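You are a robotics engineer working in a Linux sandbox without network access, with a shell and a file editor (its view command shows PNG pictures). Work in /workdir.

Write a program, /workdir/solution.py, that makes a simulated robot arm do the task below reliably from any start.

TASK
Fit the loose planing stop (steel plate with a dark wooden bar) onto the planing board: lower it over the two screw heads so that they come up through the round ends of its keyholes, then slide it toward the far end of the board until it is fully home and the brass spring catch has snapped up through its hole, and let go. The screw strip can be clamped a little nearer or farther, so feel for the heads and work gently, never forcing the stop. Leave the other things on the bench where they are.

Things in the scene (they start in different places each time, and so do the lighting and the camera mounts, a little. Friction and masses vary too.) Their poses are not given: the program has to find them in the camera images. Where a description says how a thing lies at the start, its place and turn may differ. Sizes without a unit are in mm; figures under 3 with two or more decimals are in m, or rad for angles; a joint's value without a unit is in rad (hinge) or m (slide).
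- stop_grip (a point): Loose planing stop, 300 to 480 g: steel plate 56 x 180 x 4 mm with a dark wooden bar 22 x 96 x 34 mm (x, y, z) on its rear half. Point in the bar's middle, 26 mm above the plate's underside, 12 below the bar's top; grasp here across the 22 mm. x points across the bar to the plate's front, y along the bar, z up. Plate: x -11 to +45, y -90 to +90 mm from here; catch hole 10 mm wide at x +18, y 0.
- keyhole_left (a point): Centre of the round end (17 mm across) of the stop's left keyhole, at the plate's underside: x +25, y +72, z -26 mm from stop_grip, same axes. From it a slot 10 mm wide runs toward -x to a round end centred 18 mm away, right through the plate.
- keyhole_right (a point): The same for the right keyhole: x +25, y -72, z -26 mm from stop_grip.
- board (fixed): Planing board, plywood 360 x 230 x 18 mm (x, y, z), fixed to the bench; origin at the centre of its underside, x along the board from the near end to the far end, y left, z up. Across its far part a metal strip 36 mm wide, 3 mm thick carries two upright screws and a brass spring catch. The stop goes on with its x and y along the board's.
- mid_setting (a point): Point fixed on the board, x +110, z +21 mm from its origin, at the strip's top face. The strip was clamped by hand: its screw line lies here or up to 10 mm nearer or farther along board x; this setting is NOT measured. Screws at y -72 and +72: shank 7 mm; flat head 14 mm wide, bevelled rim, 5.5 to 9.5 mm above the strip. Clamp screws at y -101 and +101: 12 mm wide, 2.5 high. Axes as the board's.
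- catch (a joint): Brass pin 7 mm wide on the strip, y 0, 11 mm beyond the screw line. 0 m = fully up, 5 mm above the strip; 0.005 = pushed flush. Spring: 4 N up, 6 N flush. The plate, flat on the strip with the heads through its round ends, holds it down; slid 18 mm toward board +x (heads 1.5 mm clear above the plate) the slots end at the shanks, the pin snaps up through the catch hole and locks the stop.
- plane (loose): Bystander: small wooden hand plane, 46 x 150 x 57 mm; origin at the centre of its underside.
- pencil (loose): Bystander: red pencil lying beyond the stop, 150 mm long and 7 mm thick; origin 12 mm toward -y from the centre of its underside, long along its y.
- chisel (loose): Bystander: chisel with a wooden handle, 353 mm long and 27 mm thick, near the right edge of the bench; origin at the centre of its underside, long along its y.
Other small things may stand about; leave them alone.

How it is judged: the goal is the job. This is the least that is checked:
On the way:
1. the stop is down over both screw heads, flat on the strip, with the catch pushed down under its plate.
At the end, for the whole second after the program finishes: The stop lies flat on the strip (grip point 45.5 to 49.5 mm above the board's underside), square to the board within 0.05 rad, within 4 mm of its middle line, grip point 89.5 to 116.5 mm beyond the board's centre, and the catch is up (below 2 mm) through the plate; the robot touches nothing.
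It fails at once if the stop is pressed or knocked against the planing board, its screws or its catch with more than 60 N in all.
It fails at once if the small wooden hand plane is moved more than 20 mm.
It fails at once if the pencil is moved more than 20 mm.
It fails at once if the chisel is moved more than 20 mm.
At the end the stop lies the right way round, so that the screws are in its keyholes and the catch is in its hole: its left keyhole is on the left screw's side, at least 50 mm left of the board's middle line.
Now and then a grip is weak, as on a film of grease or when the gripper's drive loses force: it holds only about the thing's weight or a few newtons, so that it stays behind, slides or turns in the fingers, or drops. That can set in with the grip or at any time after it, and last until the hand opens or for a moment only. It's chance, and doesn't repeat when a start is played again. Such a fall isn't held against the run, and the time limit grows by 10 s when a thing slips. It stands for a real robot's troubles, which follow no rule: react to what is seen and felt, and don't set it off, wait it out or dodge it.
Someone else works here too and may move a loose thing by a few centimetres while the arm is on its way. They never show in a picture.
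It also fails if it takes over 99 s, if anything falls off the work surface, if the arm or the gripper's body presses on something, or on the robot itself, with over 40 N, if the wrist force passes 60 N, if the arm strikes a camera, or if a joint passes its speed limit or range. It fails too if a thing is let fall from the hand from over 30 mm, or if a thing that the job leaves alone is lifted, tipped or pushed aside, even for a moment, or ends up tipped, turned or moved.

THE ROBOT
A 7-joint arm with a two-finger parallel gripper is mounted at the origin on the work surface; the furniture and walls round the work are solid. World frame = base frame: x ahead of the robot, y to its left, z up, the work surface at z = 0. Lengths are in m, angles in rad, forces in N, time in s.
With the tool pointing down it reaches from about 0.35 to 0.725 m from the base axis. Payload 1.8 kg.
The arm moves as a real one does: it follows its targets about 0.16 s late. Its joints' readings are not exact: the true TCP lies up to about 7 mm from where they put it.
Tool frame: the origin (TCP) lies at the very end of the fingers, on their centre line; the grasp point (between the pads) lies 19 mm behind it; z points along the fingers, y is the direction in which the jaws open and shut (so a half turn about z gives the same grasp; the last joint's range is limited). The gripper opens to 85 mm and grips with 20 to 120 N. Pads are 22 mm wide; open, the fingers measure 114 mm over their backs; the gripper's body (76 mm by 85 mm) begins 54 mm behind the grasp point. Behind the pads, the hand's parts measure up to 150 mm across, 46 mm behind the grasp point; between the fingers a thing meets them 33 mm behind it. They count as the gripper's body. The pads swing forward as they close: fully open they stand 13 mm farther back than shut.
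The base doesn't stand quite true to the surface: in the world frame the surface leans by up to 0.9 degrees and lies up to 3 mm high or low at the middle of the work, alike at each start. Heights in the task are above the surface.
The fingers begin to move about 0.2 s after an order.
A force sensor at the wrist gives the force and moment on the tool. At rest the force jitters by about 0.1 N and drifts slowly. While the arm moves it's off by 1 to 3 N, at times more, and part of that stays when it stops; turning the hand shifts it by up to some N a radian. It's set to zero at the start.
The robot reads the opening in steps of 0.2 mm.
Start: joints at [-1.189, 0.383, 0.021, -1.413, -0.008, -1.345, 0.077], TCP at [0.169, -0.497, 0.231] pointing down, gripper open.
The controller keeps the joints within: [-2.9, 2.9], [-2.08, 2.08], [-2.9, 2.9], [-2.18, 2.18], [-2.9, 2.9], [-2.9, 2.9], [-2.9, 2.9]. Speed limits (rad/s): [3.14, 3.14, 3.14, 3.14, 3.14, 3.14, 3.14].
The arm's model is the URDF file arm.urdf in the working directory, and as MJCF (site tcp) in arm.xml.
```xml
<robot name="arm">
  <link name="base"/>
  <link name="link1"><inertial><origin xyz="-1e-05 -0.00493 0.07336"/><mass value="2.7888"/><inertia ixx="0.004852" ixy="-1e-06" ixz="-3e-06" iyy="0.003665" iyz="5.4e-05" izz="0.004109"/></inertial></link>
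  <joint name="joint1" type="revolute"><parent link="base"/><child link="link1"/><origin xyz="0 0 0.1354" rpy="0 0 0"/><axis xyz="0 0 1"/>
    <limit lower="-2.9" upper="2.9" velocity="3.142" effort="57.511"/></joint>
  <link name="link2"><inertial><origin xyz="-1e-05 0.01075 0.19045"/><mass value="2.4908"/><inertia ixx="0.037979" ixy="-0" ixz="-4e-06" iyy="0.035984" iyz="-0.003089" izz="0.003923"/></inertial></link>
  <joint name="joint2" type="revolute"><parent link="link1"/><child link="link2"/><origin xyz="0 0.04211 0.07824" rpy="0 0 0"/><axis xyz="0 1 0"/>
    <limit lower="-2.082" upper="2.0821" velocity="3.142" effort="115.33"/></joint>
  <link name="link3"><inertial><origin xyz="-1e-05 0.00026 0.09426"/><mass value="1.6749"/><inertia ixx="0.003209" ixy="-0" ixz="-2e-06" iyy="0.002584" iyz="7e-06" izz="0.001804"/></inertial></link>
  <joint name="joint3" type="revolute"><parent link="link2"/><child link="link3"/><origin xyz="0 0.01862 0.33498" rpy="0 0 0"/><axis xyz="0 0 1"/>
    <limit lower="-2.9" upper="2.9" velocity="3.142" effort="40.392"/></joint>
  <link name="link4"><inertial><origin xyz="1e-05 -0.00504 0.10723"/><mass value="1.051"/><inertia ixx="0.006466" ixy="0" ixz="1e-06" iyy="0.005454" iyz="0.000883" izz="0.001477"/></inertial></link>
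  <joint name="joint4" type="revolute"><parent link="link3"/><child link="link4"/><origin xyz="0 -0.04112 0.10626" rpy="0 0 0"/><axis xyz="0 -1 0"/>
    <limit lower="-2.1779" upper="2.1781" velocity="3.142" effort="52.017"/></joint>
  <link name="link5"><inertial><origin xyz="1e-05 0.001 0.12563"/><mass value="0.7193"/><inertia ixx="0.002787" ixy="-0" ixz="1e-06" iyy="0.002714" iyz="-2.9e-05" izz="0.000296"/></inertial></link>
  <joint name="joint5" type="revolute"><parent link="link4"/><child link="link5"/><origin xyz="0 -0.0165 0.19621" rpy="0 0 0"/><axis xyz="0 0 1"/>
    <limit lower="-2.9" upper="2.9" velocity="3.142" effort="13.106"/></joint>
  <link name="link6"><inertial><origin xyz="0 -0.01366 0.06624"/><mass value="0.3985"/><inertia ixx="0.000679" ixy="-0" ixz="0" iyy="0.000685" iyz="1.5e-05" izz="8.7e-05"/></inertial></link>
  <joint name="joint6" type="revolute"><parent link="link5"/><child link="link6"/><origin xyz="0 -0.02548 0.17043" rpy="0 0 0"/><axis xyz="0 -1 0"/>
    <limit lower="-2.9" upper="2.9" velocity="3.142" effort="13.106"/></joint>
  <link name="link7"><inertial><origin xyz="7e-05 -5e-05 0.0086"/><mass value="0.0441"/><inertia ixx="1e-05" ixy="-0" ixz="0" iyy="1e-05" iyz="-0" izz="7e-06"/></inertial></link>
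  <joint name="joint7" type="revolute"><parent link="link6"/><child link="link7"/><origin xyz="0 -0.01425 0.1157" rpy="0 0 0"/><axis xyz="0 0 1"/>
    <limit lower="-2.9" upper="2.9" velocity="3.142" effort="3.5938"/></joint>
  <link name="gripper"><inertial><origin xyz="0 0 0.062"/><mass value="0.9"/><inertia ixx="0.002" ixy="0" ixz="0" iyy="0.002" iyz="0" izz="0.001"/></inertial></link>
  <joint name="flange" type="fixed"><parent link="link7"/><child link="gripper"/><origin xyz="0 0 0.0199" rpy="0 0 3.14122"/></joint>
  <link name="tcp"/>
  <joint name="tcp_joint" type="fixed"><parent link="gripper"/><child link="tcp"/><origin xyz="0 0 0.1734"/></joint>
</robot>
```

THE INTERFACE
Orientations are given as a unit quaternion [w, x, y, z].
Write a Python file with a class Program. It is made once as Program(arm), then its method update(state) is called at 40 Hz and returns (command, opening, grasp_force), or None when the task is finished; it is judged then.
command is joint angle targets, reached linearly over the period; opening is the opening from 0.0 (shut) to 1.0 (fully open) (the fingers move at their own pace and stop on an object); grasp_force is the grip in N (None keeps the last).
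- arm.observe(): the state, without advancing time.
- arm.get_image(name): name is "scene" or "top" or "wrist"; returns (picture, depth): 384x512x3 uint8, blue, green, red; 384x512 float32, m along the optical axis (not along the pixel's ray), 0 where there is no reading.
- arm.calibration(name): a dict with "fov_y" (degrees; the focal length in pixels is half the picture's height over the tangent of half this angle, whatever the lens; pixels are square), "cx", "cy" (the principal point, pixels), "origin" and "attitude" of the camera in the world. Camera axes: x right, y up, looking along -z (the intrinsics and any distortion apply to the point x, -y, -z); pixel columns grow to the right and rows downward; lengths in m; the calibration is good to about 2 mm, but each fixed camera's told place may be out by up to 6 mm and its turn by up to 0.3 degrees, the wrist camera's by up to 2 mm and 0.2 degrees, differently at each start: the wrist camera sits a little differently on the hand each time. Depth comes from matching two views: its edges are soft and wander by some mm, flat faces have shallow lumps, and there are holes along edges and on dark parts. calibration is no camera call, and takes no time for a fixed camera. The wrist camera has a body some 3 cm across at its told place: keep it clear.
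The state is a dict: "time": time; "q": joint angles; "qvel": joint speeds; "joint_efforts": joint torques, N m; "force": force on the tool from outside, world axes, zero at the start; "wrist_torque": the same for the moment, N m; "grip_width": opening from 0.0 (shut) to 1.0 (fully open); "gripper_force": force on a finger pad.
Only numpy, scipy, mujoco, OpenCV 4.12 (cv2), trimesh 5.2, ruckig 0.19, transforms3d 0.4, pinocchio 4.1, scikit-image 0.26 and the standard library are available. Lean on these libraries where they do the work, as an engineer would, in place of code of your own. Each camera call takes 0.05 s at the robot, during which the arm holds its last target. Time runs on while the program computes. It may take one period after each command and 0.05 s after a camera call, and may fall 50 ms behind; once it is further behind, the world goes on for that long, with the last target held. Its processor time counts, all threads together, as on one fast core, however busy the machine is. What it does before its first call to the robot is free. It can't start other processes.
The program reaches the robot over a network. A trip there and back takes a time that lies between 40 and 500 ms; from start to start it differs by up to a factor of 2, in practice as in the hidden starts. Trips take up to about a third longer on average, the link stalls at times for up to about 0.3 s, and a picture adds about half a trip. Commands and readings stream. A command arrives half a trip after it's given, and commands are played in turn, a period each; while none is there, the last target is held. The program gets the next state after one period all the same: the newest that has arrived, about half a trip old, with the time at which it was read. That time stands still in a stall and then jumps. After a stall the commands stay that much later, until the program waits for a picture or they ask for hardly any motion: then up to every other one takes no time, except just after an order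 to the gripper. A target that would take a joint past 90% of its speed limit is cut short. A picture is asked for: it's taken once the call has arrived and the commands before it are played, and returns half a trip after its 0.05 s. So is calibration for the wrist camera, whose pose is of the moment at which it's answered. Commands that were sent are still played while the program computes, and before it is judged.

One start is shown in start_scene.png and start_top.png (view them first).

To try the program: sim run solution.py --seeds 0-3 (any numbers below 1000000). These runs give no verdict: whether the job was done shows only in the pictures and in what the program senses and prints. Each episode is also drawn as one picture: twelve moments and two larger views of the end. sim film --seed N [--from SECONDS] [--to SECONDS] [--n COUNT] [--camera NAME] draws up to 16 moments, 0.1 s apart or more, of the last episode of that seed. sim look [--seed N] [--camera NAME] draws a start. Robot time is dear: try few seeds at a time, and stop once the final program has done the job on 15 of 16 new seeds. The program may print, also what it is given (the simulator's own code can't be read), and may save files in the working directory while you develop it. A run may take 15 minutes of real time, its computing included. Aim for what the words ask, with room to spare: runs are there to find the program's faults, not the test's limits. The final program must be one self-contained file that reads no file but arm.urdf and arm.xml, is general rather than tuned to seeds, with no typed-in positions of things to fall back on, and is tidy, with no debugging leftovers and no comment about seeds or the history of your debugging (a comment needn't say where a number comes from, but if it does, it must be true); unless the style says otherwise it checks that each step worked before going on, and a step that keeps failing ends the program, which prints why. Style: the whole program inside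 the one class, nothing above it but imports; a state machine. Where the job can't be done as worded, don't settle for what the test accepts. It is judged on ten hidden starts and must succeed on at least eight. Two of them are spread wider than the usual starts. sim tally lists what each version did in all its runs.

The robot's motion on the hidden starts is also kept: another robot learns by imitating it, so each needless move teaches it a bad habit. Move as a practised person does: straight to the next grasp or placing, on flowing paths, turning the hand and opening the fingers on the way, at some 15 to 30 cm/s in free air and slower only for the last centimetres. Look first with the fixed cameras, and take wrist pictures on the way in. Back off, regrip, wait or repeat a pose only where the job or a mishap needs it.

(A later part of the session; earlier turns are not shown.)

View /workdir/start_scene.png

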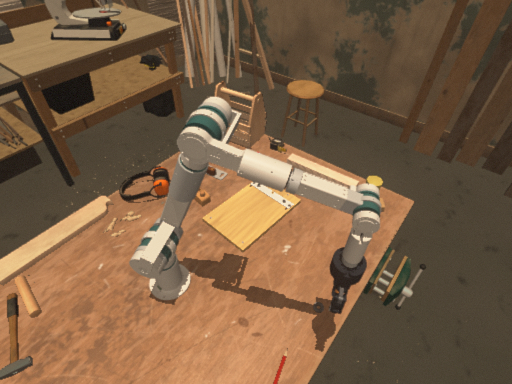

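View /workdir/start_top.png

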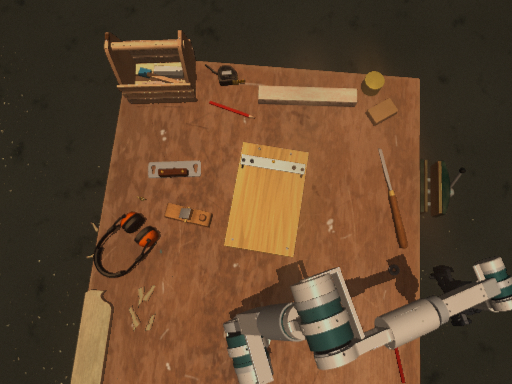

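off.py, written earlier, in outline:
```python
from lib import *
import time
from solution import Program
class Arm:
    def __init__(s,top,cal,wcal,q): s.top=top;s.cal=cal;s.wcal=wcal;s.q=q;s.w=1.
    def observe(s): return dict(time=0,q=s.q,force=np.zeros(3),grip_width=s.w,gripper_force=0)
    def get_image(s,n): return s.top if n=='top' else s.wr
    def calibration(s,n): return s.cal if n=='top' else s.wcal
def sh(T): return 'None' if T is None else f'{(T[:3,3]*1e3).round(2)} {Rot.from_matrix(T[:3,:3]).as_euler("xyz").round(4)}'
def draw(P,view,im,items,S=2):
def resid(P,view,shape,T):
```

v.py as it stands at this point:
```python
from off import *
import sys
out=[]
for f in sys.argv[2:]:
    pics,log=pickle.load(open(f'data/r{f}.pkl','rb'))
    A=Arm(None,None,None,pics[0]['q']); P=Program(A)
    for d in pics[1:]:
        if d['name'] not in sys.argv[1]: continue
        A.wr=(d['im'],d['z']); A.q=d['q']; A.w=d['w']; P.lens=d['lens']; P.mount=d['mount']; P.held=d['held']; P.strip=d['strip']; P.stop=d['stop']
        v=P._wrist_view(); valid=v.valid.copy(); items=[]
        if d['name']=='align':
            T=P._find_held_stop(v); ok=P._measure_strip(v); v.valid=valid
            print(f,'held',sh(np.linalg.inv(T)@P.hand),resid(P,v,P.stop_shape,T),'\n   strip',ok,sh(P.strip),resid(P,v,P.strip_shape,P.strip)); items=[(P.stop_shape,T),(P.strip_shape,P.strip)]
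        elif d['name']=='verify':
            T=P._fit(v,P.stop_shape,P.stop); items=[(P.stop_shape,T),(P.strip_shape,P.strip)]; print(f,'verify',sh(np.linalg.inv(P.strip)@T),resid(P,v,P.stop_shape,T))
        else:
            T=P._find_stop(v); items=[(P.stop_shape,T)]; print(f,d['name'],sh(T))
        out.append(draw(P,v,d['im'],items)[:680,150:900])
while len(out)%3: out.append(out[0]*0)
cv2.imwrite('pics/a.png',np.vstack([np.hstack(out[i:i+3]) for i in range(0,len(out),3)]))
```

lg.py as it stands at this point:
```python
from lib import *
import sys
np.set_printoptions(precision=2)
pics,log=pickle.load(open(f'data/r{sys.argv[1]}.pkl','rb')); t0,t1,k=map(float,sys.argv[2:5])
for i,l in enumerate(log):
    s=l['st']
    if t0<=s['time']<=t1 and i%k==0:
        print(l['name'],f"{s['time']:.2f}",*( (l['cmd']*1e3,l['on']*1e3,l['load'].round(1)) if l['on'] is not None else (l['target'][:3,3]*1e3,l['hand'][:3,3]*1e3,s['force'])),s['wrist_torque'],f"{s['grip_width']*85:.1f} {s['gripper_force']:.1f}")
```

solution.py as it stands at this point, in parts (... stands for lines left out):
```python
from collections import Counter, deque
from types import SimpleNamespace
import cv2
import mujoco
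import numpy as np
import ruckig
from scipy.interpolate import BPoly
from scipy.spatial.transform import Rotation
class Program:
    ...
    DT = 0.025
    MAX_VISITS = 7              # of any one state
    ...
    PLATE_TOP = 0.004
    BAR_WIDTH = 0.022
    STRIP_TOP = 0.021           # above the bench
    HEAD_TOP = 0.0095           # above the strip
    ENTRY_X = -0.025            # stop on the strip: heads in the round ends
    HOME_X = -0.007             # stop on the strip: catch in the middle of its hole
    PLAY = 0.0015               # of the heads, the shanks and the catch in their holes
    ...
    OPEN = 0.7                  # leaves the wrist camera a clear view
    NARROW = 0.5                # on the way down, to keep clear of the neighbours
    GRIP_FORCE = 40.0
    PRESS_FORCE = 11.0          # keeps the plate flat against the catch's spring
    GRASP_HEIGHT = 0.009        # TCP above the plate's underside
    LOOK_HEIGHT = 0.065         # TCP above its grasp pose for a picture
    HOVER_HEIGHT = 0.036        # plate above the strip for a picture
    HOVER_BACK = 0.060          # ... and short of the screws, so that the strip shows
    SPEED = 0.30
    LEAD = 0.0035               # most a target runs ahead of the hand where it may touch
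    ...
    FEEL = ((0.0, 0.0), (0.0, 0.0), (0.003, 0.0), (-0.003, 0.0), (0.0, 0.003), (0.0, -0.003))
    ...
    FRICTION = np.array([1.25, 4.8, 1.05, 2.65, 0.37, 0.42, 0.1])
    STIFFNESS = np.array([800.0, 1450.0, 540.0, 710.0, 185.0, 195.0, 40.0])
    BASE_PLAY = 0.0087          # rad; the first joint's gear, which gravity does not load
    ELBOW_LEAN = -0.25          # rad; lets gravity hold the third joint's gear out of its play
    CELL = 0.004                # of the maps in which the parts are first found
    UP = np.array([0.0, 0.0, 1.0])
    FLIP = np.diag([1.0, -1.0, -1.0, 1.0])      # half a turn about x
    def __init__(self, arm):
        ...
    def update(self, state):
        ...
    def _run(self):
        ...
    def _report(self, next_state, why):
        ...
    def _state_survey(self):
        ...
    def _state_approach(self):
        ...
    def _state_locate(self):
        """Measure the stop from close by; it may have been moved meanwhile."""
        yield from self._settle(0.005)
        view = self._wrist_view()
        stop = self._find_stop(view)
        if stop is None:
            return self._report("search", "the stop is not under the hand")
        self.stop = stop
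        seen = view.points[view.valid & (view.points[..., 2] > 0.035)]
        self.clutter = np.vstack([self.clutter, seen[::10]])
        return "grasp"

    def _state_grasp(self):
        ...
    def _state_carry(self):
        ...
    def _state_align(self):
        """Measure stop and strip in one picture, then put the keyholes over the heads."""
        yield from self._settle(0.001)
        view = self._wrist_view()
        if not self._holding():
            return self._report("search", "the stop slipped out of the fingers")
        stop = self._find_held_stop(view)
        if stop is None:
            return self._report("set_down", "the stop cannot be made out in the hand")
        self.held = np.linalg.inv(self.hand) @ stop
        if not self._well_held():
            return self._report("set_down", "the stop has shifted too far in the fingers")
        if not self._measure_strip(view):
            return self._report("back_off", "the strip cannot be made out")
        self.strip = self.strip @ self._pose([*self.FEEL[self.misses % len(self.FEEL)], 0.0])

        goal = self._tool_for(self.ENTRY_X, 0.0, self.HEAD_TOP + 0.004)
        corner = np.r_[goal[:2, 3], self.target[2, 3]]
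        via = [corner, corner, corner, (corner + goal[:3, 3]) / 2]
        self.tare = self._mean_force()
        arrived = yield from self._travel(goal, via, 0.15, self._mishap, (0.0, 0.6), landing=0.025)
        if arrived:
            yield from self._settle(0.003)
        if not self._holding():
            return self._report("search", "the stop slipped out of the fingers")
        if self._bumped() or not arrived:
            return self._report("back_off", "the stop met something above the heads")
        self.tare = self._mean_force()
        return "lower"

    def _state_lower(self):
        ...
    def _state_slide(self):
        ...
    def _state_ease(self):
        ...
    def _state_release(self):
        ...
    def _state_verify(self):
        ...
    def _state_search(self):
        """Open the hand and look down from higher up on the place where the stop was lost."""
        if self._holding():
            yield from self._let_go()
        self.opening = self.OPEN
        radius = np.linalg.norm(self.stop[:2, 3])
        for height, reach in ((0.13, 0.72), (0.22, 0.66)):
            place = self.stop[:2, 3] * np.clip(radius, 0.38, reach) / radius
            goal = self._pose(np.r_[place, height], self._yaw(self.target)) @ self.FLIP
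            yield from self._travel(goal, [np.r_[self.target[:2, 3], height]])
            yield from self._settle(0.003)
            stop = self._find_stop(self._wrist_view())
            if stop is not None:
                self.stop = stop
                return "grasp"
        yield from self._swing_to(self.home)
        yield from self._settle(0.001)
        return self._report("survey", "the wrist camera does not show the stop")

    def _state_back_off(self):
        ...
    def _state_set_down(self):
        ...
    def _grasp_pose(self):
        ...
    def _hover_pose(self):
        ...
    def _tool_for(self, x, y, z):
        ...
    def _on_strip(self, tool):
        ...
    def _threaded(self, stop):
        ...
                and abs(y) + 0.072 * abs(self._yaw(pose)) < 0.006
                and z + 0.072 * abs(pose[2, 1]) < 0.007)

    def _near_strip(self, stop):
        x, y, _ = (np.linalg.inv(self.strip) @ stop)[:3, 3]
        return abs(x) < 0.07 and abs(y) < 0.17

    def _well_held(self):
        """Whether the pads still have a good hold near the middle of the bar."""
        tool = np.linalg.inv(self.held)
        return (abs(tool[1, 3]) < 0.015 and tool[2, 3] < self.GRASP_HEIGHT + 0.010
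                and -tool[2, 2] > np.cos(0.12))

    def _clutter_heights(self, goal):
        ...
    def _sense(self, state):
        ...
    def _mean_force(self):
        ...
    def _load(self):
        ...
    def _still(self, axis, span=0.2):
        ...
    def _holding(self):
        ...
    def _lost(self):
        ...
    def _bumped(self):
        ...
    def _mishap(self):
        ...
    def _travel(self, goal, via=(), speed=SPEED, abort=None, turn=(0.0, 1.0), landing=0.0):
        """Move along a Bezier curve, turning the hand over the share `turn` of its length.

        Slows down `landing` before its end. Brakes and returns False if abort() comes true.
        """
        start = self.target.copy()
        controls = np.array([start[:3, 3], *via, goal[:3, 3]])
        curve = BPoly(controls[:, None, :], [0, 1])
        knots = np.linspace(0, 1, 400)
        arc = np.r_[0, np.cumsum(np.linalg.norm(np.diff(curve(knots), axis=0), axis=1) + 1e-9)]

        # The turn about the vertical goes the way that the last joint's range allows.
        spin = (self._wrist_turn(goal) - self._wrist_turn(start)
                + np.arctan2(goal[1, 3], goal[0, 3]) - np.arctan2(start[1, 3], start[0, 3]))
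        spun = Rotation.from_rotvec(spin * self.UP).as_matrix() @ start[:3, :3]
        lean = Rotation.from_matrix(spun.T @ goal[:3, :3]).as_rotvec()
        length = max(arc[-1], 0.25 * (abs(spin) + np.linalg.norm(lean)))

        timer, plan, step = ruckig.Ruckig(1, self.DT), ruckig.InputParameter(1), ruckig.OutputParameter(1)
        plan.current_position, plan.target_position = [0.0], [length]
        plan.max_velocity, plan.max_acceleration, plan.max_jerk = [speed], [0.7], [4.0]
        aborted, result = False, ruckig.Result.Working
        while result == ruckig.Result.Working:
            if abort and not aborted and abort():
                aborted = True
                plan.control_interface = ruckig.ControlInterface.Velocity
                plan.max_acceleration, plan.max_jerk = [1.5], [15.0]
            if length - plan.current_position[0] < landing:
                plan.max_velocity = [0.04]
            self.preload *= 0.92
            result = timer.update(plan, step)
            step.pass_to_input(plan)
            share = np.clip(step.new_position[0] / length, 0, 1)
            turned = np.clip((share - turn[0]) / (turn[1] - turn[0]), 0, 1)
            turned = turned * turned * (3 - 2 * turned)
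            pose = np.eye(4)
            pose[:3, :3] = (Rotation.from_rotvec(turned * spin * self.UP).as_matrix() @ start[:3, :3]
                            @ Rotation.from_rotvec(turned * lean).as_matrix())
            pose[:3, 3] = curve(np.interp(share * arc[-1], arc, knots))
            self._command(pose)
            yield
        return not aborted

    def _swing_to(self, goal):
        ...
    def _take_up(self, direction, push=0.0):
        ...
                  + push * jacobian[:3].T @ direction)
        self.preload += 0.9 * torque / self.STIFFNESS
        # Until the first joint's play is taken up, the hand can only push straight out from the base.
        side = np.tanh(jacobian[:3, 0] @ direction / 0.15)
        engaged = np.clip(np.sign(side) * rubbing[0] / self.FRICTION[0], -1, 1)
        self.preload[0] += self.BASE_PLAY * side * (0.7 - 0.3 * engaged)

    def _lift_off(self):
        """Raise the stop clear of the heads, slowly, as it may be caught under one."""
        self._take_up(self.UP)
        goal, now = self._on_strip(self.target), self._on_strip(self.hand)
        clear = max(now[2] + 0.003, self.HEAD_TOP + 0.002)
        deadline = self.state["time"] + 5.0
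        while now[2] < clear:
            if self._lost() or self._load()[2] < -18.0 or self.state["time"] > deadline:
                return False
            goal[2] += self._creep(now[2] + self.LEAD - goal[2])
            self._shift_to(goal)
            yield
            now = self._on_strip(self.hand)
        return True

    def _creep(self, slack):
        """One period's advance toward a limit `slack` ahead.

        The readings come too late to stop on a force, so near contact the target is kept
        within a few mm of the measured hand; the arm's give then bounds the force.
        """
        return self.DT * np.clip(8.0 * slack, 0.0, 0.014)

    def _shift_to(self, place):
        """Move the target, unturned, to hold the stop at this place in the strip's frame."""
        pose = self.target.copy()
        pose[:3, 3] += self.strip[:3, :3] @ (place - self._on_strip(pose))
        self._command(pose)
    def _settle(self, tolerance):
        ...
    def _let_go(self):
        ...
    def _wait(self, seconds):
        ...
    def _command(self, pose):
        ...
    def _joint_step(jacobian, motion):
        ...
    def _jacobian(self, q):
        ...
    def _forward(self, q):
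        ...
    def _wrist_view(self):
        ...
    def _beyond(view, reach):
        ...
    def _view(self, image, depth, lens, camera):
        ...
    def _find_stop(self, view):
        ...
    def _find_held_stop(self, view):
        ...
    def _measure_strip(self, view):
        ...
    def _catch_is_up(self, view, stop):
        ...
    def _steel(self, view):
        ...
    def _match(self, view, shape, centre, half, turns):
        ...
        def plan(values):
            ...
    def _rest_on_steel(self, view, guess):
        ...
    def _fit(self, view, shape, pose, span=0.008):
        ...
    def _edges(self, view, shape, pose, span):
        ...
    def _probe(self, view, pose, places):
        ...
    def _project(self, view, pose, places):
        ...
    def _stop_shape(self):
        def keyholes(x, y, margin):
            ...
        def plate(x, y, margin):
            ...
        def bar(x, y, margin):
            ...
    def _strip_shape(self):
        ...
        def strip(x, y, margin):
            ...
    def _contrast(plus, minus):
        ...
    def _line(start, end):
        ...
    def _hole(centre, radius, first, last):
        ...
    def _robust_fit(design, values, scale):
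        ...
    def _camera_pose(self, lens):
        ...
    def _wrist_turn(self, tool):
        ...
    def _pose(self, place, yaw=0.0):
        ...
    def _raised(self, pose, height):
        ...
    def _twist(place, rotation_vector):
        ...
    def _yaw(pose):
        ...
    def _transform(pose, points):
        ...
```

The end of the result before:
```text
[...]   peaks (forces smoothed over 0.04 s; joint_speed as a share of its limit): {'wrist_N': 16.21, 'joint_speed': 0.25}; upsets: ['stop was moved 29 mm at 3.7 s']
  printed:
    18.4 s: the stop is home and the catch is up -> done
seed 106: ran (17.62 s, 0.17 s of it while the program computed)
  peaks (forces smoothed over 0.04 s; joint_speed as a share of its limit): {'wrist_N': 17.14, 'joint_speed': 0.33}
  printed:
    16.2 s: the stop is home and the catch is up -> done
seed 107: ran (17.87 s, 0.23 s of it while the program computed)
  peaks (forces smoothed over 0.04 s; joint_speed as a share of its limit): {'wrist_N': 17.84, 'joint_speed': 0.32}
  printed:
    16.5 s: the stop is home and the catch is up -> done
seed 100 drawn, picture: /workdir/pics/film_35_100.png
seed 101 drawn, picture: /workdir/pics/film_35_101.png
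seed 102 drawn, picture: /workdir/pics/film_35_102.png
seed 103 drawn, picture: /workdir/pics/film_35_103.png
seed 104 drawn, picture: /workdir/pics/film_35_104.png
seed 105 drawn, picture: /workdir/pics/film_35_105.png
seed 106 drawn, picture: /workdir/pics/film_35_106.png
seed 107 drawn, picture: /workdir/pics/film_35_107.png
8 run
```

```bash
cd /workdir; cat > k.py <<'E'
from off import *
rng=np.random.default_rng(0); worst=[]
for n in range(150):
    A=Arm(None,None,None,np.array([-1.189, 0.383, 0.021, -1.413, -0.008, -1.345, 0.077])); P=Program(A)
    while 1:
        s=[rng.uniform(.33,.62),rng.uniform(.1,.45),0.004]; b=[rng.uniform(.42,.72),rng.uniform(-.35,.05),.025]
        if .38<np.hypot(*s[:2])<.725 and np.hypot(*b[:2])<.745: break
    P.stop=P._pose(s,rng.uniform(-np.pi,np.pi)); P.strip=P._pose(b,rng.uniform(-.7,.7)); P.mount=P._pose([.0675,-.009,-.14]); Q=[P.q];E=[]
    def run(g):
        for _ in g: Q.append(P.q); E.append(np.linalg.norm(P._forward(P.q)[:3,3]-P.target[:3,3]))
    run(P._state_approach()); g=P._grasp_pose(); run(P._travel(g)); P.held=np.linalg.inv(g)@P.stop; h=P._hover_pose(); f=g[:3,3]+[0,0,.055]
    run(P._travel(h,[f,f,f,(f+h[:3,3])/2,h[:3,3],h[:3,3]],turn=(.04,.9))); run(P._travel(P._tool_for(-.005,0,0))); run(P._travel(P._raised(P.target,.065)))
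    Q=np.array(Q); worst.append((max(E)*1e3,abs(np.diff(Q,axis=0)).max()*40,abs(Q[:,6]).max(),Q[:,3].min(),Q[:,3].max(),*s[:2],*b[:2]))
w=np.array(worst); print(w.max(0),w.min(0)); print(w[np.argsort(-w[:,0])[:6]])
E
python k.py
cat > inj2.txt <<'E'

Dbg = Program
class Program(Dbg):
    fired=False; until=-1
    BASE_PLAY = 0.0 if MODE=='stick' else Dbg.BASE_PLAY
    def _measure_strip(s,v):
        ok=super()._measure_strip(v)
        if MODE=='stick': s.strip=s.strip@s._pose([0,-.0004,0])
        return ok
    def update(s,st):
        r=super().update(st)
        if r is None or s.held is None: return r
        on=s._on_strip(s.target)
        if MODE=='across' and not s.fired and s.name=='align' and on[0]>-.07:
            s.fired=True; s.until=len(s.log)+8
        if len(s.log)<s.until: return r[0],.5,r[2]
        return r
E
for m in stick across; do (cat solution.py wrap.txt; echo "MODE='$m'"; cat inj2.txt) > inj_$m.py; done; sim run inj_stick.py --seeds 3; sim run inj_across.py --seeds 17
```

```text
[ 0.      2.4     2.7111 -1.5466 -0.607   0.6199  0.446   0.7192  0.0481] [ 0.      0.7621  0.2937 -2.1203 -1.413   0.3311  0.1001  0.4236 -0.3462]
[[ 0.      1.9768  1.5595 -1.65   -0.7536  0.6199  0.3716  0.6692 -0.2462]
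 [ 0.      1.219   0.8412 -1.6968 -0.7654  0.5681  0.4436  0.6731 -0.1804]
 [ 0.      1.2955  2.1163 -1.6994 -0.607   0.4849  0.158   0.6622 -0.341 ]
 [ 0.      1.3096  2.2318 -1.8762 -0.8377  0.5769  0.4112  0.4427 -0.3462]
 [ 0.      1.7568  1.4304 -1.6441 -0.6701  0.5419  0.2981  0.7135 -0.1821]
 [ 0.      1.7826  2.0547 -1.6238 -0.6643  0.5492  0.2524  0.7148 -0.1785]]
seed 3: ran (24.03 s, 0.16 s of it while the program computed)
  peaks (forces smoothed over 0.04 s; joint_speed as a share of its limit): {'wrist_N': 20.73, 'joint_speed': 0.39}; upsets: ['stop was moved 25 mm at 3.3 s']
  printed:
       [survey 0.0-0.6] 
       [approach 0.6-4.1] 
       [locate 4.1-4.8] 
       [grasp 4.8-6.5] 
       [carry 6.5-8.8] 
       [align 8.8-11.4] on [-25.2  -1.2  15.9] load [0. 0. 0.] held [-0.7  0.1  8.9]
       [lower 11.4-14.5] on [-24.5  -1.3   0.2] load [0.5 0.6 8.8]
    16.7 s: the stop sticks short of home -> ease
       [slide 14.5-16.7] on [-20.5  -1.1   0.7] load [-11.9   5.9  18.9]
       [ease 16.7-17.9] 
       [slide 17.9-20.4] on [-7.   0.6  0.4] load [-6.3  3.2 18.1]
       [release 20.4-21.8] 
    22.6 s: the stop is home and the catch is up -> done
       [verify 21.8-22.6] [-7.1 -0.   0.5] yaw -0.001
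    saved 596_-259
seed 3 drawn, picture: /workdir/pics/film_36_3.png
1 run
seed 17: ran (61.15 s, 0.58 s of it while the program computed)
  peaks (forces smoothed over 0.04 s; joint_speed as a share of its limit): {'wrist_N': 51.52, 'joint_speed': 0.37}
  printed:
       [survey 0.0-0.6] 
       [approach 0.6-4.0] 
       [locate 4.0-4.9] 
       [grasp 4.9-6.4] 
       [carry 6.4-8.3] 
    10.3 s: the stop slipped out of the fingers -> search
       [align 8.3-10.3] on [-39.5   0.8  31.5] load [ 0.3 -0.4  5.6] held [-0.1 -0.1  9.1]
       [search 10.3-12.1] 
       [grasp 12.1-13.8] 
    16.4 s: the stop slipped out of the fingers -> search
       [carry 13.8-16.4] 
       [search 16.4-18.1] 
       [grasp 18.1-19.9] 
    21.1 s: the stop does not come free -> search
       [carry 19.9-21.1] 
       [search 21.1-23.5] 
       [grasp 23.5-25.3] 
    26.2 s: the stop does not come free -> search
       [carry 25.3-26.2] 
       [search 26.2-28.6] 
       [grasp 28.6-30.4] 
    31.3 s: the stop does not come free -> search
       [carry 30.4-31.3] 
       [search 31.3-33.7] 
       [grasp 33.7-35.4] 
       [carry 35.4-37.6] 
    38.9 s: the stop has shifted too far in the fingers -> set_down
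       [align 37.6-38.9] on [-85.3   0.6  34.9] load [ 3.9 -0.2 11.4] held [ 0.3  3.1 11.4]
       [set_down 38.9-44.2] 
       [search 44.2-46.7] 
       [grasp 46.7-48.7] 
       [carry 48.7-49.5] 
       [align 49.5-52.0] on [-24.6   0.4  16.1] load [0. 0. 0.] held [-0.3 -0.5  9.2]
       [lower 52.0-55.1] on [-24.2  -0.8  -0.2] load [-0.3  1.   8.8]
       [slide 55.1-57.4] on [-5.7  1.3 -0.1] load [-8.9  1.5 16.5]
       [release 57.4-58.8] 
    59.6 s: the stop is home and the catch is up -> done
       [verify 58.8-59.6] [-5.7  0.6  0.1] yaw -0.001
    saved 598_-176
seed 17 drawn, picture: /workdir/pics/film_37_17.png
1 run
```

```bash
cd /workdir; python v.py search 598_-176; python lg.py 598_-176 13.3 22.3 6;  python lg.py 598_-176 35 38.5 6
```

View /workdir/pics/a.png

```text
598_-176 search [ 550.6  -170.58   24.36] [-0.0059 -0.0669 -0.0992]
598_-176 search [ 550.01 -170.71   24.11] [-0.0069 -0.0629 -0.0987]
598_-176 search [ 550.81 -169.96   24.52] [-0.0073 -0.0638 -0.0986]
598_-176 search [ 550.24 -168.76   24.54] [-0.0066 -0.0646 -0.1004]
598_-176 search [ 551.55 -173.45   29.36] [-0.0616 -0.066  -0.0823]
598_-176 search [ 516.04 -160.88   23.44] [-0.0071  0.0057 -0.0989]
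grasp 13.41 [-48.27   0.58  -2.37] [-47.48  -0.55   7.82] [ 0.2  0.1 -1.1] [ 0.11  0.03 -0.08] 42.5 0.0
grasp 13.56 [-48.27   0.58  -2.37] [-47.71  -0.32   0.34] [ 0.6  0.2 -0.1] [ 0.1   0.04 -0.08] 42.5 0.0
grasp 13.71 [-48.27   0.58  -2.37] [-47.86  -0.09  -1.4 ] [ 0.5  0.  -0.3] [ 0.11  0.04 -0.07] 40.1 0.0
carry 13.85 [-48.4    0.53  -1.91] [-48.74   0.16  -1.6 ] [ 0.1  0.3 -0.9] [ 0.26  0.54 -0.09] 21.2 39.7
carry 14.01 [-48.4    0.53   0.19] [-48.79   0.13  -1.69] [-1.7  0.5  3.8] [ 0.3   0.47 -0.08] 21.2 40.8
carry 14.16 [-48.4    0.53   1.23] [-48.74   0.08  -2.1 ] [-1.   0.2  1.7] [ 0.16  0.34 -0.07] 21.6 17.5
carry 14.32 [-48.4    0.53   1.24] [-48.77   0.02  -2.28] [-0.6  0.2  0.3] [ 0.13  0.23 -0.01] 21.6 16.3
carry 14.46 [-48.4    0.53   1.7 ] [-49.6    0.41  -0.9 ] [ 0.4  0.4 -1.7] [ 0.13  0.2  -0.07] 21.6 15.4
carry 14.61 [-48.4    0.53   3.77] [-49.08  -0.75   2.76] [-1.4  0.1 -1.5] [0.16 0.57 0.  ] 21.6 13.6
carry 14.77 [-48.4    0.53   5.87] [-49.01  -1.02   4.24] [-3.8  0.4 -1.6] [ 0.2   0.98 -0.  ] 21.6 14.9
carry 14.79 [-48.4    0.53   7.33] [-48.99  -1.07   4.37] [-4.2  0.5 -2. ] [0.2  1.06 0.  ] 21.6 15.8
carry 15.07 [-48.4    0.53   9.24] [-49.06  -1.64   6.91] [-5.1  0.  -1.7] [0.2  1.22 0.01] 21.6 16.1
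carry 15.22 [-48.4    0.53  10.59] [-49.1   -1.71   7.96] [-4.9  0.2 -1.9] [0.21 1.2  0.01] 21.6 16.1
carry 15.35 [-48.4    0.53  11.97] [-49.12  -1.76   9.49] [-5.3 -0.1 -1.8] [ 0.2   1.23 -0.01] 21.6 16.1
carry 15.51 [-48.4    0.53  13.62] [-49.11  -1.78  11.19] [-5.1  0.1 -1.8] [ 0.21  1.21 -0.03] 21.6 16.1
carry 15.66 [-48.41   0.53  15.19] [-49.04  -1.78  12.93] [0.  0.  0.1] [ 0.22  1.22 -0.03] 21.6 16.1
carry 15.81 [-48.55   0.45  26.99] [-48.92  -1.83  14.43] [ 0.2 -0.   0.4] [ 0.2   1.17 -0.03] 21.6 16.1
carry 15.97 [-58.75   1.88  42.19] [-48.7   -1.81  16.12] [0.5 0.2 0.4] [ 0.2   1.12 -0.05] 21.6 16.1
carry 16.12 [-78.17   4.91  38.26] [-48.52  -1.8   17.55] [ 0.6 -0.2  0.7] [ 0.16  1.05 -0.04] 21.4 16.1
carry 16.26 [-84.77   5.96  36.09] [-48.09  -1.22  21.75] [ 1.5 -0.  -0.2] [ 0.15  0.82 -0.04] 21.2 16.0
search 16.41 [-85.     6.    36.28] [-49.14  -1.18  35.81] [ 2.2 -0.1  1.8] [ 0.14  0.55 -0.08] 6.6 1.5
search 16.56 [-84.87   5.92  43.51] [-57.78   1.34  43.77] [6.7 0.3 1.6] [ 0.1   0.   -0.09] 0.0 0.0
search 16.72 [-82.1    5.25  64.54] [-77.51   5.12  39.71] [5.1 0.4 1.8] [ 0.1   0.   -0.08] 0.0 0.0
search 16.87 [-69.48   2.67  87.24] [-82.98   5.77  37.63] [5.6 0.1 1.6] [ 0.08 -0.02 -0.08] 0.0 0.0
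search 17.01 [-52.89  -0.59  94.11] [-83.68   5.88  39.66] [5.8 0.2 1.6] [ 0.11 -0.02 -0.09] 12.1 0.0
search 17.16 [-48.29  -1.49  94.37] [-86.44   6.27  51.97] [5.2 0.7 1.1] [ 0.09  0.01 -0.08] 34.4 0.0
search 17.31 [-48.24  -1.5   94.37] [-77.73   5.44  74.11] [5.4 0.5 1.5] [ 0.09 -0.   -0.08] 56.5 0.0
search 17.46 [-48.24  -1.5   94.37] [-61.38   2.78  91.7 ] [ 5.8 -0.   2. ] [ 0.07 -0.01 -0.07] 59.6 0.0
search 17.61 [-48.24  -1.5   94.37] [-51.04   0.78  95.7 ] [5.7 0.6 1.9] [ 0.07 -0.06 -0.09] 59.6 0.0
grasp 18.29 [-49.5   -1.18  94.27] [-48.25  -1.62  94.38] [ 0.1 -0.1 -0.1] [ 0.08 -0.02 -0.08] 59.6 0.0
grasp 18.43 [-54.31   0.17  85.05] [-48.25  -1.62  94.35] [ 0.  -0.1 -0.1] [ 0.08 -0.01 -0.07] 59.6 0.0
grasp 18.59 [-53.67   0.38  63.56] [-48.25  -1.61  94.34] [ 0. -0.  0.] [ 0.07 -0.02 -0.07] 59.6 0.0
grasp 18.74 [-52.12   0.39  41.11] [-48.15  -1.83  93.93] [ 0.1 -0.1  0.5] [ 0.07 -0.07 -0.06] 51.2 0.0
grasp 18.90 [-50.48   0.36  18.77] [-52.14  -0.88  84.14] [0.  0.1 0. ] [ 0.1  -0.01 -0.07] 42.5 0.0
grasp 19.04 [-49.27   0.35   1.78] [-53.37   0.29  69.07] [-0.5 -0.2  0.2] [ 0.09 -0.02 -0.09] 42.5 0.0
grasp 19.19 [-48.98   0.35  -2.48] [-52.2    0.38  47.57] [ 1.4 -0.5  0.1] [ 0.1  -0.   -0.08] 42.5 0.0
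grasp 19.34 [-48.97   0.35  -2.51] [-50.7    0.51  25.55] [-0.6  0.   0.5] [ 0.1   0.03 -0.07] 42.5 0.0
grasp 19.49 [-48.97   0.35  -2.51] [-49.61   0.47   8.18] [-0.2 -0.1 -0.2] [ 0.09  0.03 -0.07] 42.5 0.0
grasp 19.64 [-48.97   0.35  -2.51] [-49.1    0.22   0.41] [ 0.5 -0.2 -0.2] [ 0.09  0.04 -0.08] 42.5 0.0
grasp 19.79 [-48.97   0.35  -2.51] [-48.86   0.44  -1.56] [ 0.2 -0.  -0.3] [ 0.09  0.03 -0.07] 40.1 0.0
carry 19.93 [-48.97   0.35  -2.16] [-48.93   0.44  -1.83] [ 0.  -0.4 -1.2] [ 0.11  0.18 -0.08] 21.2 40.2
carry 20.10 [-48.97   0.35  -0.06] [-48.96   0.42  -1.96] [-0.9 -0.   2.3] [ 0.17  0.16 -0.06] 21.2 41.2
carry 20.24 [-48.97   0.35   1.12] [-48.95   0.41  -1.96] [-1.4  0.1  3.3] [ 0.22  0.25 -0.06] 21.2 41.2
carry 20.40 [-48.97   0.35   1.43] [-48.95   0.4   -1.97] [-1.6  0.1  4.2] [ 0.22  0.23 -0.04] 21.2 41.3
carry 20.54 [-48.97   0.35   1.59] [-50.04   1.    -1.75] [ 0.3 -0.6 -2.4] [ 0.1   0.17 -0.08] 21.2 40.2
carry 20.70 [-48.97   0.35   2.59] [-50.12   1.54   0.33] [ 0.3  0.2 -9.2] [ 0.2   0.42 -0.07] 21.2 38.3
carry 20.85 [-48.97   0.35   4.69] [-48.97   0.9    2.63] [-0.4 -0.2 -9.9] [ 0.1   0.55 -0.02] 21.2 40.7
carry 20.99 [-48.97   0.35   5.88] [-48.9    0.88   2.88] [  0.6  -0.5 -15.9] [ 0.06  0.76 -0.01] 21.2 40.1
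search 21.13 [-48.93   0.55   4.91] [-48.79   0.9    3.26] [  2.3  -1.1 -23. ] [-0.08  0.81 -0.01] 21.2 40.1
search 21.30 [-48.86   0.89   3.02] [-49.44   1.39   3.7 ] [  3.8  -1.9 -30.2] [-0.23  0.83 -0.11] 21.0 40.4
search 21.44 [-48.86   0.89   3.02] [-49.72   1.68   4.35] [  3.6  -1.5 -30.4] [-0.17  0.89 -0.11] 21.2 43.2
search 21.59 [-48.86   0.89   3.03] [-46.87  -0.05   8.9 ] [  0.6  -0.1 -14.3] [ 0.3   0.38 -0.07] 27.0 0.7
search 21.75 [-48.88   0.87   6.59] [-42.78  -2.08  11.51] [-0.1  0.3 -0.1] [ 0.03  0.01 -0.08] 50.3 0.0
search 21.89 [-49.01   0.77  23.61] [-43.52  -0.56  10.07] [ 0.1  0.  -0.1] [ 0.1   0.03 -0.07] 59.6 0.0
search 22.05 [-49.33   0.6   51.83] [-46.43  -0.18   6.47] [-0.2  0.1 -0.5] [ 0.1   0.04 -0.08] 59.6 0.0
search 22.19 [-49.52   0.44  78.64] [-49.24   0.13   6.08] [ 0.4  0.1 -0.1] [ 0.08  0.01 -0.09] 59.6 0.0
grasp 35.09 [-47.2   -2.26   2.73] [-46.29  -1.9    9.32] [-0.4 -0.3  0.4] [ 0.14  0.03 -0.07] 42.5 0.0
grasp 35.25 [-47.2   -2.26   2.73] [-46.56  -2.17   4.81] [-0.2 -0.   0.6] [ 0.15  0.01 -0.07] 42.5 0.0
grasp 35.39 [-47.2   -2.26   2.73] [-46.81  -2.15   3.54] [-0.4 -0.1  0.2] [ 0.15  0.02 -0.08] 28.0 0.0
carry 35.54 [-47.2   -2.26   4.48] [-47.43  -2.47   3.44] [-2.5  0.5  3.6] [0.25 0.34 0.07] 21.2 41.4
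carry 35.69 [-47.2   -2.26   6.2 ] [-47.43  -2.45   3.4 ] [-2.7  0.3  4.5] [0.24 0.39 0.07] 21.2 41.5
carry 35.84 [-47.2   -2.26   6.71] [-47.42  -2.46   3.39] [-3.3  0.3  5.8] [0.24 0.44 0.06] 21.2 41.7
carry 36.00 [-47.2   -2.26   6.88] [-47.68  -2.33   3.49] [-1.8 -0.   3.7] [0.07 0.1  0.01] 21.2 41.0
carry 36.15 [-47.2   -2.26   7.15] [-49.31  -2.51   4.01] [ 0.  -0.1 -6.9] [ 0.04  0.37 -0.08] 21.2 39.7
carry 36.28 [-47.2   -2.26   8.13] [-49.52  -3.02   5.43] [ -0.6   0.1 -12. ] [-0.16  0.73 -0.02] 21.2 39.8
carry 36.45 [-47.2   -2.26  10.08] [-48.31  -2.92   8.21] [ -2.4   0.4 -12.3] [-0.15  1.19  0.1 ] 21.2 40.3
carry 36.59 [-47.2   -2.26  12.  ] [-47.64  -2.82   9.56] [ -3.3   0.3 -14.4] [-0.11  1.5   0.16] 21.2 41.4
carry 36.74 [-47.2   -2.26  13.57] [-47.1   -2.59  11.12] [ -4.1   0.5 -15.2] [-0.09  1.79  0.26] 21.2 44.1
carry 36.89 [-47.21  -2.27  15.13] [-46.92  -2.05  12.72] [-0.9  0.4 -1. ] [0.02 1.92 0.22] 21.2 47.1
carry 37.05 [-47.34  -2.29  26.95] [-46.75  -1.5   14.62] [-1.4  0.8 -2.3] [0.03 2.03 0.3 ] 21.2 50.7
carry 37.20 [-57.78   0.02  42.14] [-46.59  -1.07  16.08] [-0.7  0.7 -3.6] [0.22 2.2  0.37] 21.2 53.8
carry 37.35 [-77.59   4.4   38.34] [-46.94  -0.38  17.28] [-0.1  1.3 -4.8] [0.19 1.98 0.2 ] 21.2 54.7
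carry 37.49 [-84.7    5.93  36.12] [-47.21  -2.13  27.85] [-1.1  1.8 -3.5] [0.37 1.37 0.13] 21.2 53.3
align 37.63 [-85.   6.  36.] [-43.43 -11.86  50.74] [ 6.6 -1.6 14.5] [-0.14  0.09 -0.1 ] 21.2 50.1
align 37.79 [-85.   6.  36.] [-64.75  -1.61  47.19] [ 4.5  0.8 11.4] [ 0.2   0.18 -0.07] 21.2 50.4
align 37.94 [-85.   6.  36.] [-78.84   3.5   40.59] [ 2.6 -0.4 10.5] [ 0.2   0.11 -0.07] 21.2 50.4
align 38.09 [-85.   6.  36.] [-82.59   5.01  38.02] [ 3.6 -0.3 11.2] [ 0.13  0.07 -0.08] 21.2 50.3
align 38.24 [-85.   6.  36.] [-83.9    5.35  37.11] [ 4.1 -0.3 11.2] [ 0.1   0.07 -0.08] 21.2 50.3
align 38.40 [-85.   6.  36.] [-84.37   5.66  36.74] [ 3.9 -0.3 11.5] [ 0.13  0.03 -0.08] 21.2 50.3
```

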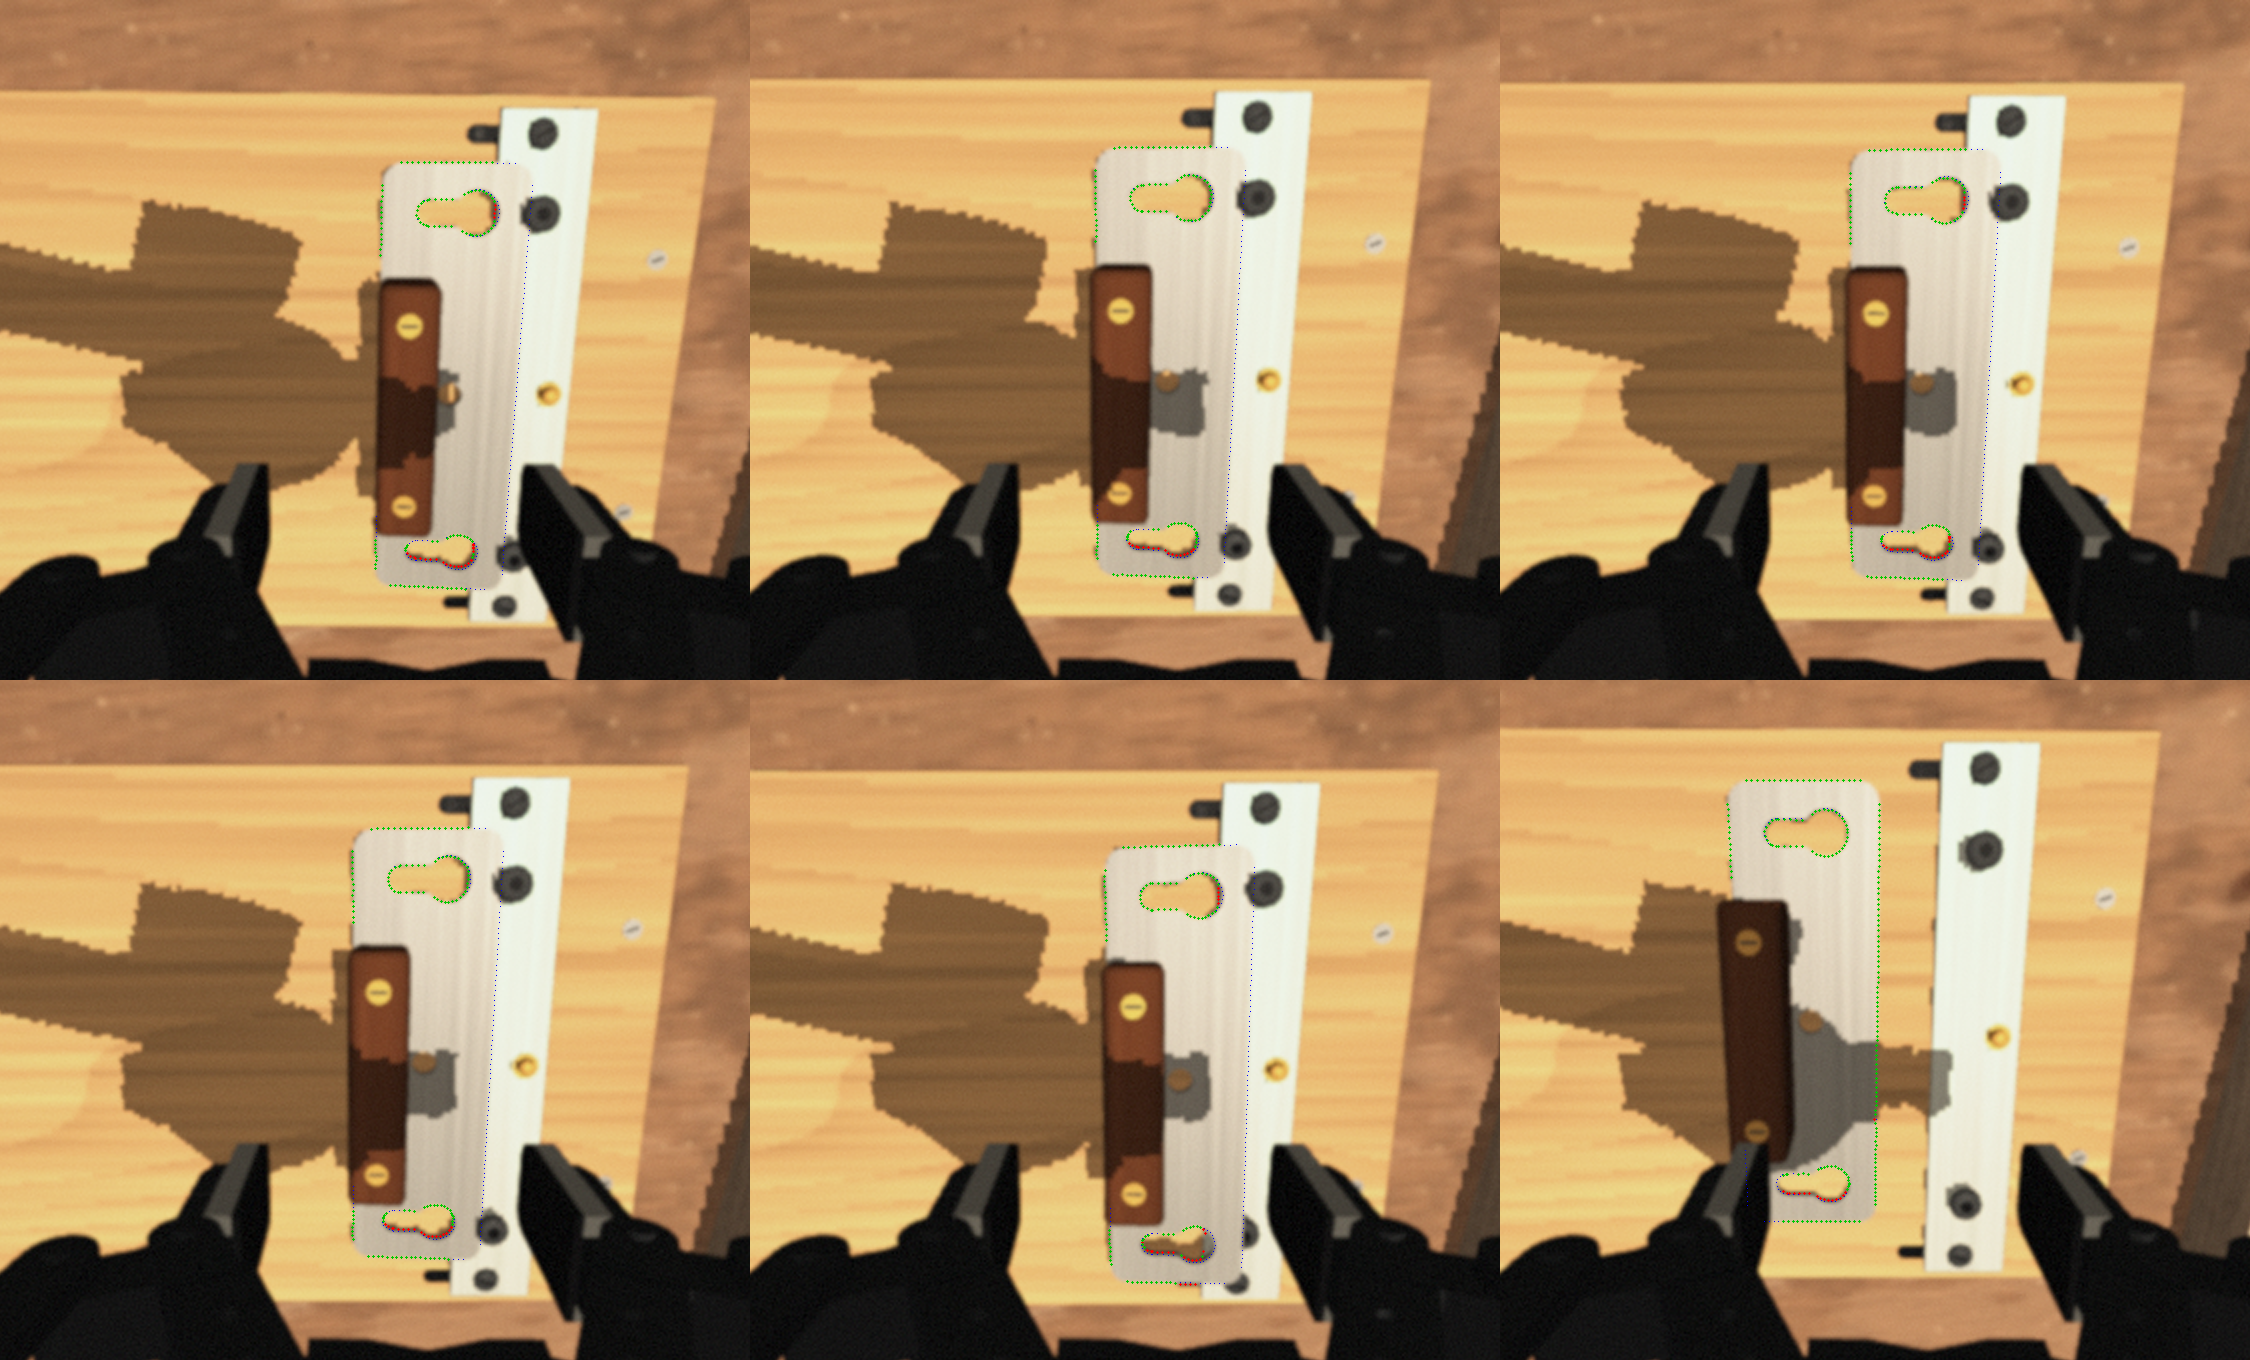

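```bash
cd /workdir; python - <<'E'
exec(open('ed.py').read())
between('''    def _lift_off''','''    def _creep''','''    def _lift_off(self):
        """Draw the stop out from under any head and raise it clear of both, slowly."""
        way = self._way_out()
        distance = np.linalg.norm(way)
        if distance > self.PLAY:
            yield from self._pull(way / distance, distance, 0.006)
        rise = max(0.003, self.HEAD_TOP + 0.003 - self._on_strip(self.hand)[2])
        return (yield from self._pull(self.UP, rise, 0.0025))

    def _pull(self, direction, distance, lead):
        """Creep along a direction in the strip's frame; returns False if the stop resists."""
        self._take_up(self.strip[:3, :3] @ direction)
        start, goal = self._on_strip(self.hand), self._on_strip(self.target)
        deadline = self.state["time"] + 6.0
        while (gone := (self._on_strip(self.hand) - start) @ direction) < distance - 0.001:
            if self._lost() or self._load() @ direction < -14.0 or self.state["time"] > deadline:
                return False
            goal += direction * self._creep(min(gone + lead, distance + 0.001) - (goal - start) @ direction)
            self._shift_to(goal)
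            yield
        return True

''')
rep('''    def _well_held(self):''','''    def _way_out(self):
        """The level shift, in the strip's frame, after which no head overhangs the held plate."""
        pose = np.linalg.inv(self.strip) @ self.hand @ self.held
        shifts = [np.zeros(2)]
        for head in self._transform(np.linalg.inv(pose), np.array([[0, 0.072, 0.0055], [0, -0.072, 0.0055]])):
            if head[2] < self.PLATE_TOP - 0.003:
                continue
            to_plate = np.clip(head[:2], (-0.011, -0.090), (0.045, 0.090)) - head[:2]
            gap = np.linalg.norm(to_plate)
            if gap == 0.0:      # the screw stands in a keyhole
                shifts.append(head[:2] - (0.025, np.sign(head[1]) * 0.072))
            elif gap < 0.009:
                shifts.append(to_plate / gap * (0.014 - gap))
        return np.r_[pose[:2, :2] @ max(shifts, key=np.linalg.norm), 0.0]

    def _well_held(self):''')
rep('''            stop = self._find_stop(self._wrist_view())
            if stop is not None:
                self.stop = stop
                return "grasp"
''','''            view = self._wrist_view()
            stop = self._find_stop(view)
            if stop is not None:
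                self.stop = stop
                if self._near_strip(stop) and not self.strip_measured:
                    x, y, _ = np.moveaxis(self._transform(np.linalg.inv(stop), view.points), -1, 0)
                    view.valid &= (abs(x - 0.017) > 0.031) | (abs(y) > 0.093)
                    self._measure_strip(view)
                return "grasp"
''')
rep("return abs(x) < 0.07 and abs(y) < 0.17","return abs(x) < 0.075 and abs(y) < 0.18")
rep("0.25 * (abs(spin)","0.3 * (abs(spin)")
save()
E
cat > t.py <<'E'
from off import *
pics,log=pickle.load(open('data/r598_-176.pkl','rb')); A=Arm(None,None,None,pics[0]['q']); P=Program(A)
coarse=pics[1]['strip']
for d in pics:
    if d['name']!='search': continue
    A.wr=(d['im'],d['z']); A.q=d['q']; A.w=d['w']; P.lens=d['lens']; P.mount=d['mount']; P.strip=coarse.copy(); view=P._wrist_view(); stop=P._find_stop(view)
    x, y, _ = np.moveaxis(P._transform(np.linalg.inv(stop), view.points), -1, 0); view.valid &= (abs(x - 0.017) > 0.031) | (abs(y) > 0.093)
    ok=P._measure_strip(view); P.held=np.linalg.inv(P.hand)@stop; print(ok,sh(np.linalg.inv(d['strip'])@P.strip),P._way_out()*1e3)
E
python t.py; (cat solution.py wrap.txt; echo "MODE='across'"; cat inj2.txt) > inj_across.py; sim run inj_across.py --seeds 17,18;  (cat solution.py wrap.txt; echo "MODE='miss'"; cat inj.txt) > inj_miss.py; sim run inj_miss.py --seeds 19
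```

```text
True [-0.2   0.18  0.05] [ 0.0005 -0.0001 -0.0004] [-10.3607  -0.0037   0.    ]
True [-0.17  0.11 -0.23] [-0.0006  0.0005  0.0004] [-9.7636 -0.0008  0.    ]
True [0.01 0.33 0.16] [-0.0005  0.0001 -0.    ] [-10.3274  -0.0054   0.    ]
True [0.03 0.29 0.21] [ 0.0001 -0.      0.0002] [-9.6816  0.0146  0.    ]
True [0.08 0.4  0.25] [ 0.0004 -0.0004  0.0004] [-10.3752  -0.1712   0.    ]
True [-0.05  0.13 -0.4 ] [-0.0001  0.0008 -0.0007] [0. 0. 0.]
seed 17: ran (29.31 s, 0.3 s of it while the program computed)
  peaks (forces smoothed over 0.04 s; joint_speed as a share of its limit): {'wrist_N': 52.56, 'joint_speed': 0.28}
  printed:
       [survey 0.0-0.6] 
       [approach 0.6-4.3] 
       [locate 4.3-5.1] 
       [grasp 5.1-6.8] 
       [carry 6.8-8.6] 
    10.6 s: the stop slipped out of the fingers -> search
       [align 8.6-10.6] on [-43.4   1.8  31.8] load [0.4 0.1 5.2] held [-0.3 -0.3  9. ]
       [search 10.6-12.4] 
       [grasp 12.4-14.2] 
       [carry 14.2-17.7] 
       [align 17.7-20.4] on [-24.8   0.   15.9] load [0. 0. 0.] held [-0.1 -0.7  9.3]
       [lower 20.4-23.5] on [-24.2   0.5   0.1] load [-0.4  0.8  8.5]
       [slide 23.5-25.6] on [-5.9  0.5  0.1] load [-9.   1.9 16.4]
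       [release 25.6-27.0] 
    27.8 s: the stop is home and the catch is up -> done
       [verify 27.0-27.8] [-5.7  0.5  0.2] yaw -0.001
    saved 598_-175
seed 18: ran (26.18 s, 0.26 s of it while the program computed)
  peaks (forces smoothed over 0.04 s; joint_speed as a share of its limit): {'wrist_N': 16.8, 'joint_speed': 0.31}; upsets: ['stop was moved 35 mm at 4.0 s']
  printed:
       [survey 0.0-0.4] 
       [approach 0.4-4.3] 
       [locate 4.3-5.1] 
       [grasp 5.1-6.7] 
       [carry 6.7-8.7] 
    10.3 s: the stop slipped out of the fingers -> search
       [align 8.7-10.3] on [-45.    6.5  29.4] load [-0.  -0.3  3.6] held [-0.6  2.2  9.5]
       [search 10.3-11.9] 
       [grasp 11.9-13.6] 
       [carry 13.6-15.7] 
       [align 15.7-18.2] on [-24.3   0.5  14.9] load [0. 0. 0.] held [-0.6  0.7 10.1]
       [lower 18.2-20.8] on [-24.5  -0.1  -0.4] load [-1.1  1.  10. ]
       [slide 20.8-22.9] on [-4.8  0.7 -0.3] load [-9.   1.3 17.3]
       [release 22.9-24.2] 
    24.8 s: the stop is home and the catch is up -> done
       [verify 24.2-24.8] [-4.9  1.   0.6] yaw 0.001
    saved 533_-128
seed 17 drawn, picture: /workdir/pics/film_39_17.png
seed 18 drawn, picture: /workdir/pics/film_39_18.png
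2 run
seed 19: ran (23.73 s, 0.18 s of it while the program computed)
  peaks (forces smoothed over 0.04 s; joint_speed as a share of its limit): {'wrist_N': 14.33, 'joint_speed': 0.28}
  printed:
       [survey 0.0-0.4] 
       [approach 0.4-4.1] 
       [locate 4.1-4.7] 
       [grasp 4.7-6.1] 
       [carry 6.1-8.1] 
       [align 8.1-10.3] on [-24.   -1.6  14.9] load [0. 0. 0.] held [0.1 0.3 9.2]
    11.6 s: the plate rests 9.0 mm too high -> back_off
       [lower 10.3-11.6] on [-24.1  -0.2   9. ] load [-1.4  0.8  8.7]
       [back_off 11.6-13.3] 
       [align 13.3-15.8] on [-24.3   1.8  14.8] load [0. 0. 0.] held [0.  0.3 9.1]
       [lower 15.8-18.5] on [-24.4   0.3  -0. ] load [-0.6  0.1  8.8]
       [slide 18.5-20.6] on [-5.4  0.6 -0.2] load [-8.9  0.7 15. ]
       [release 20.6-21.8] 
    22.4 s: the stop is home and the catch is up -> done
       [verify 21.8-22.4] [-5.6 -0.2  0.3] yaw -0.001
    saved 641_-172
seed 19 drawn, picture: /workdir/pics/film_40_19.png
1 run
```

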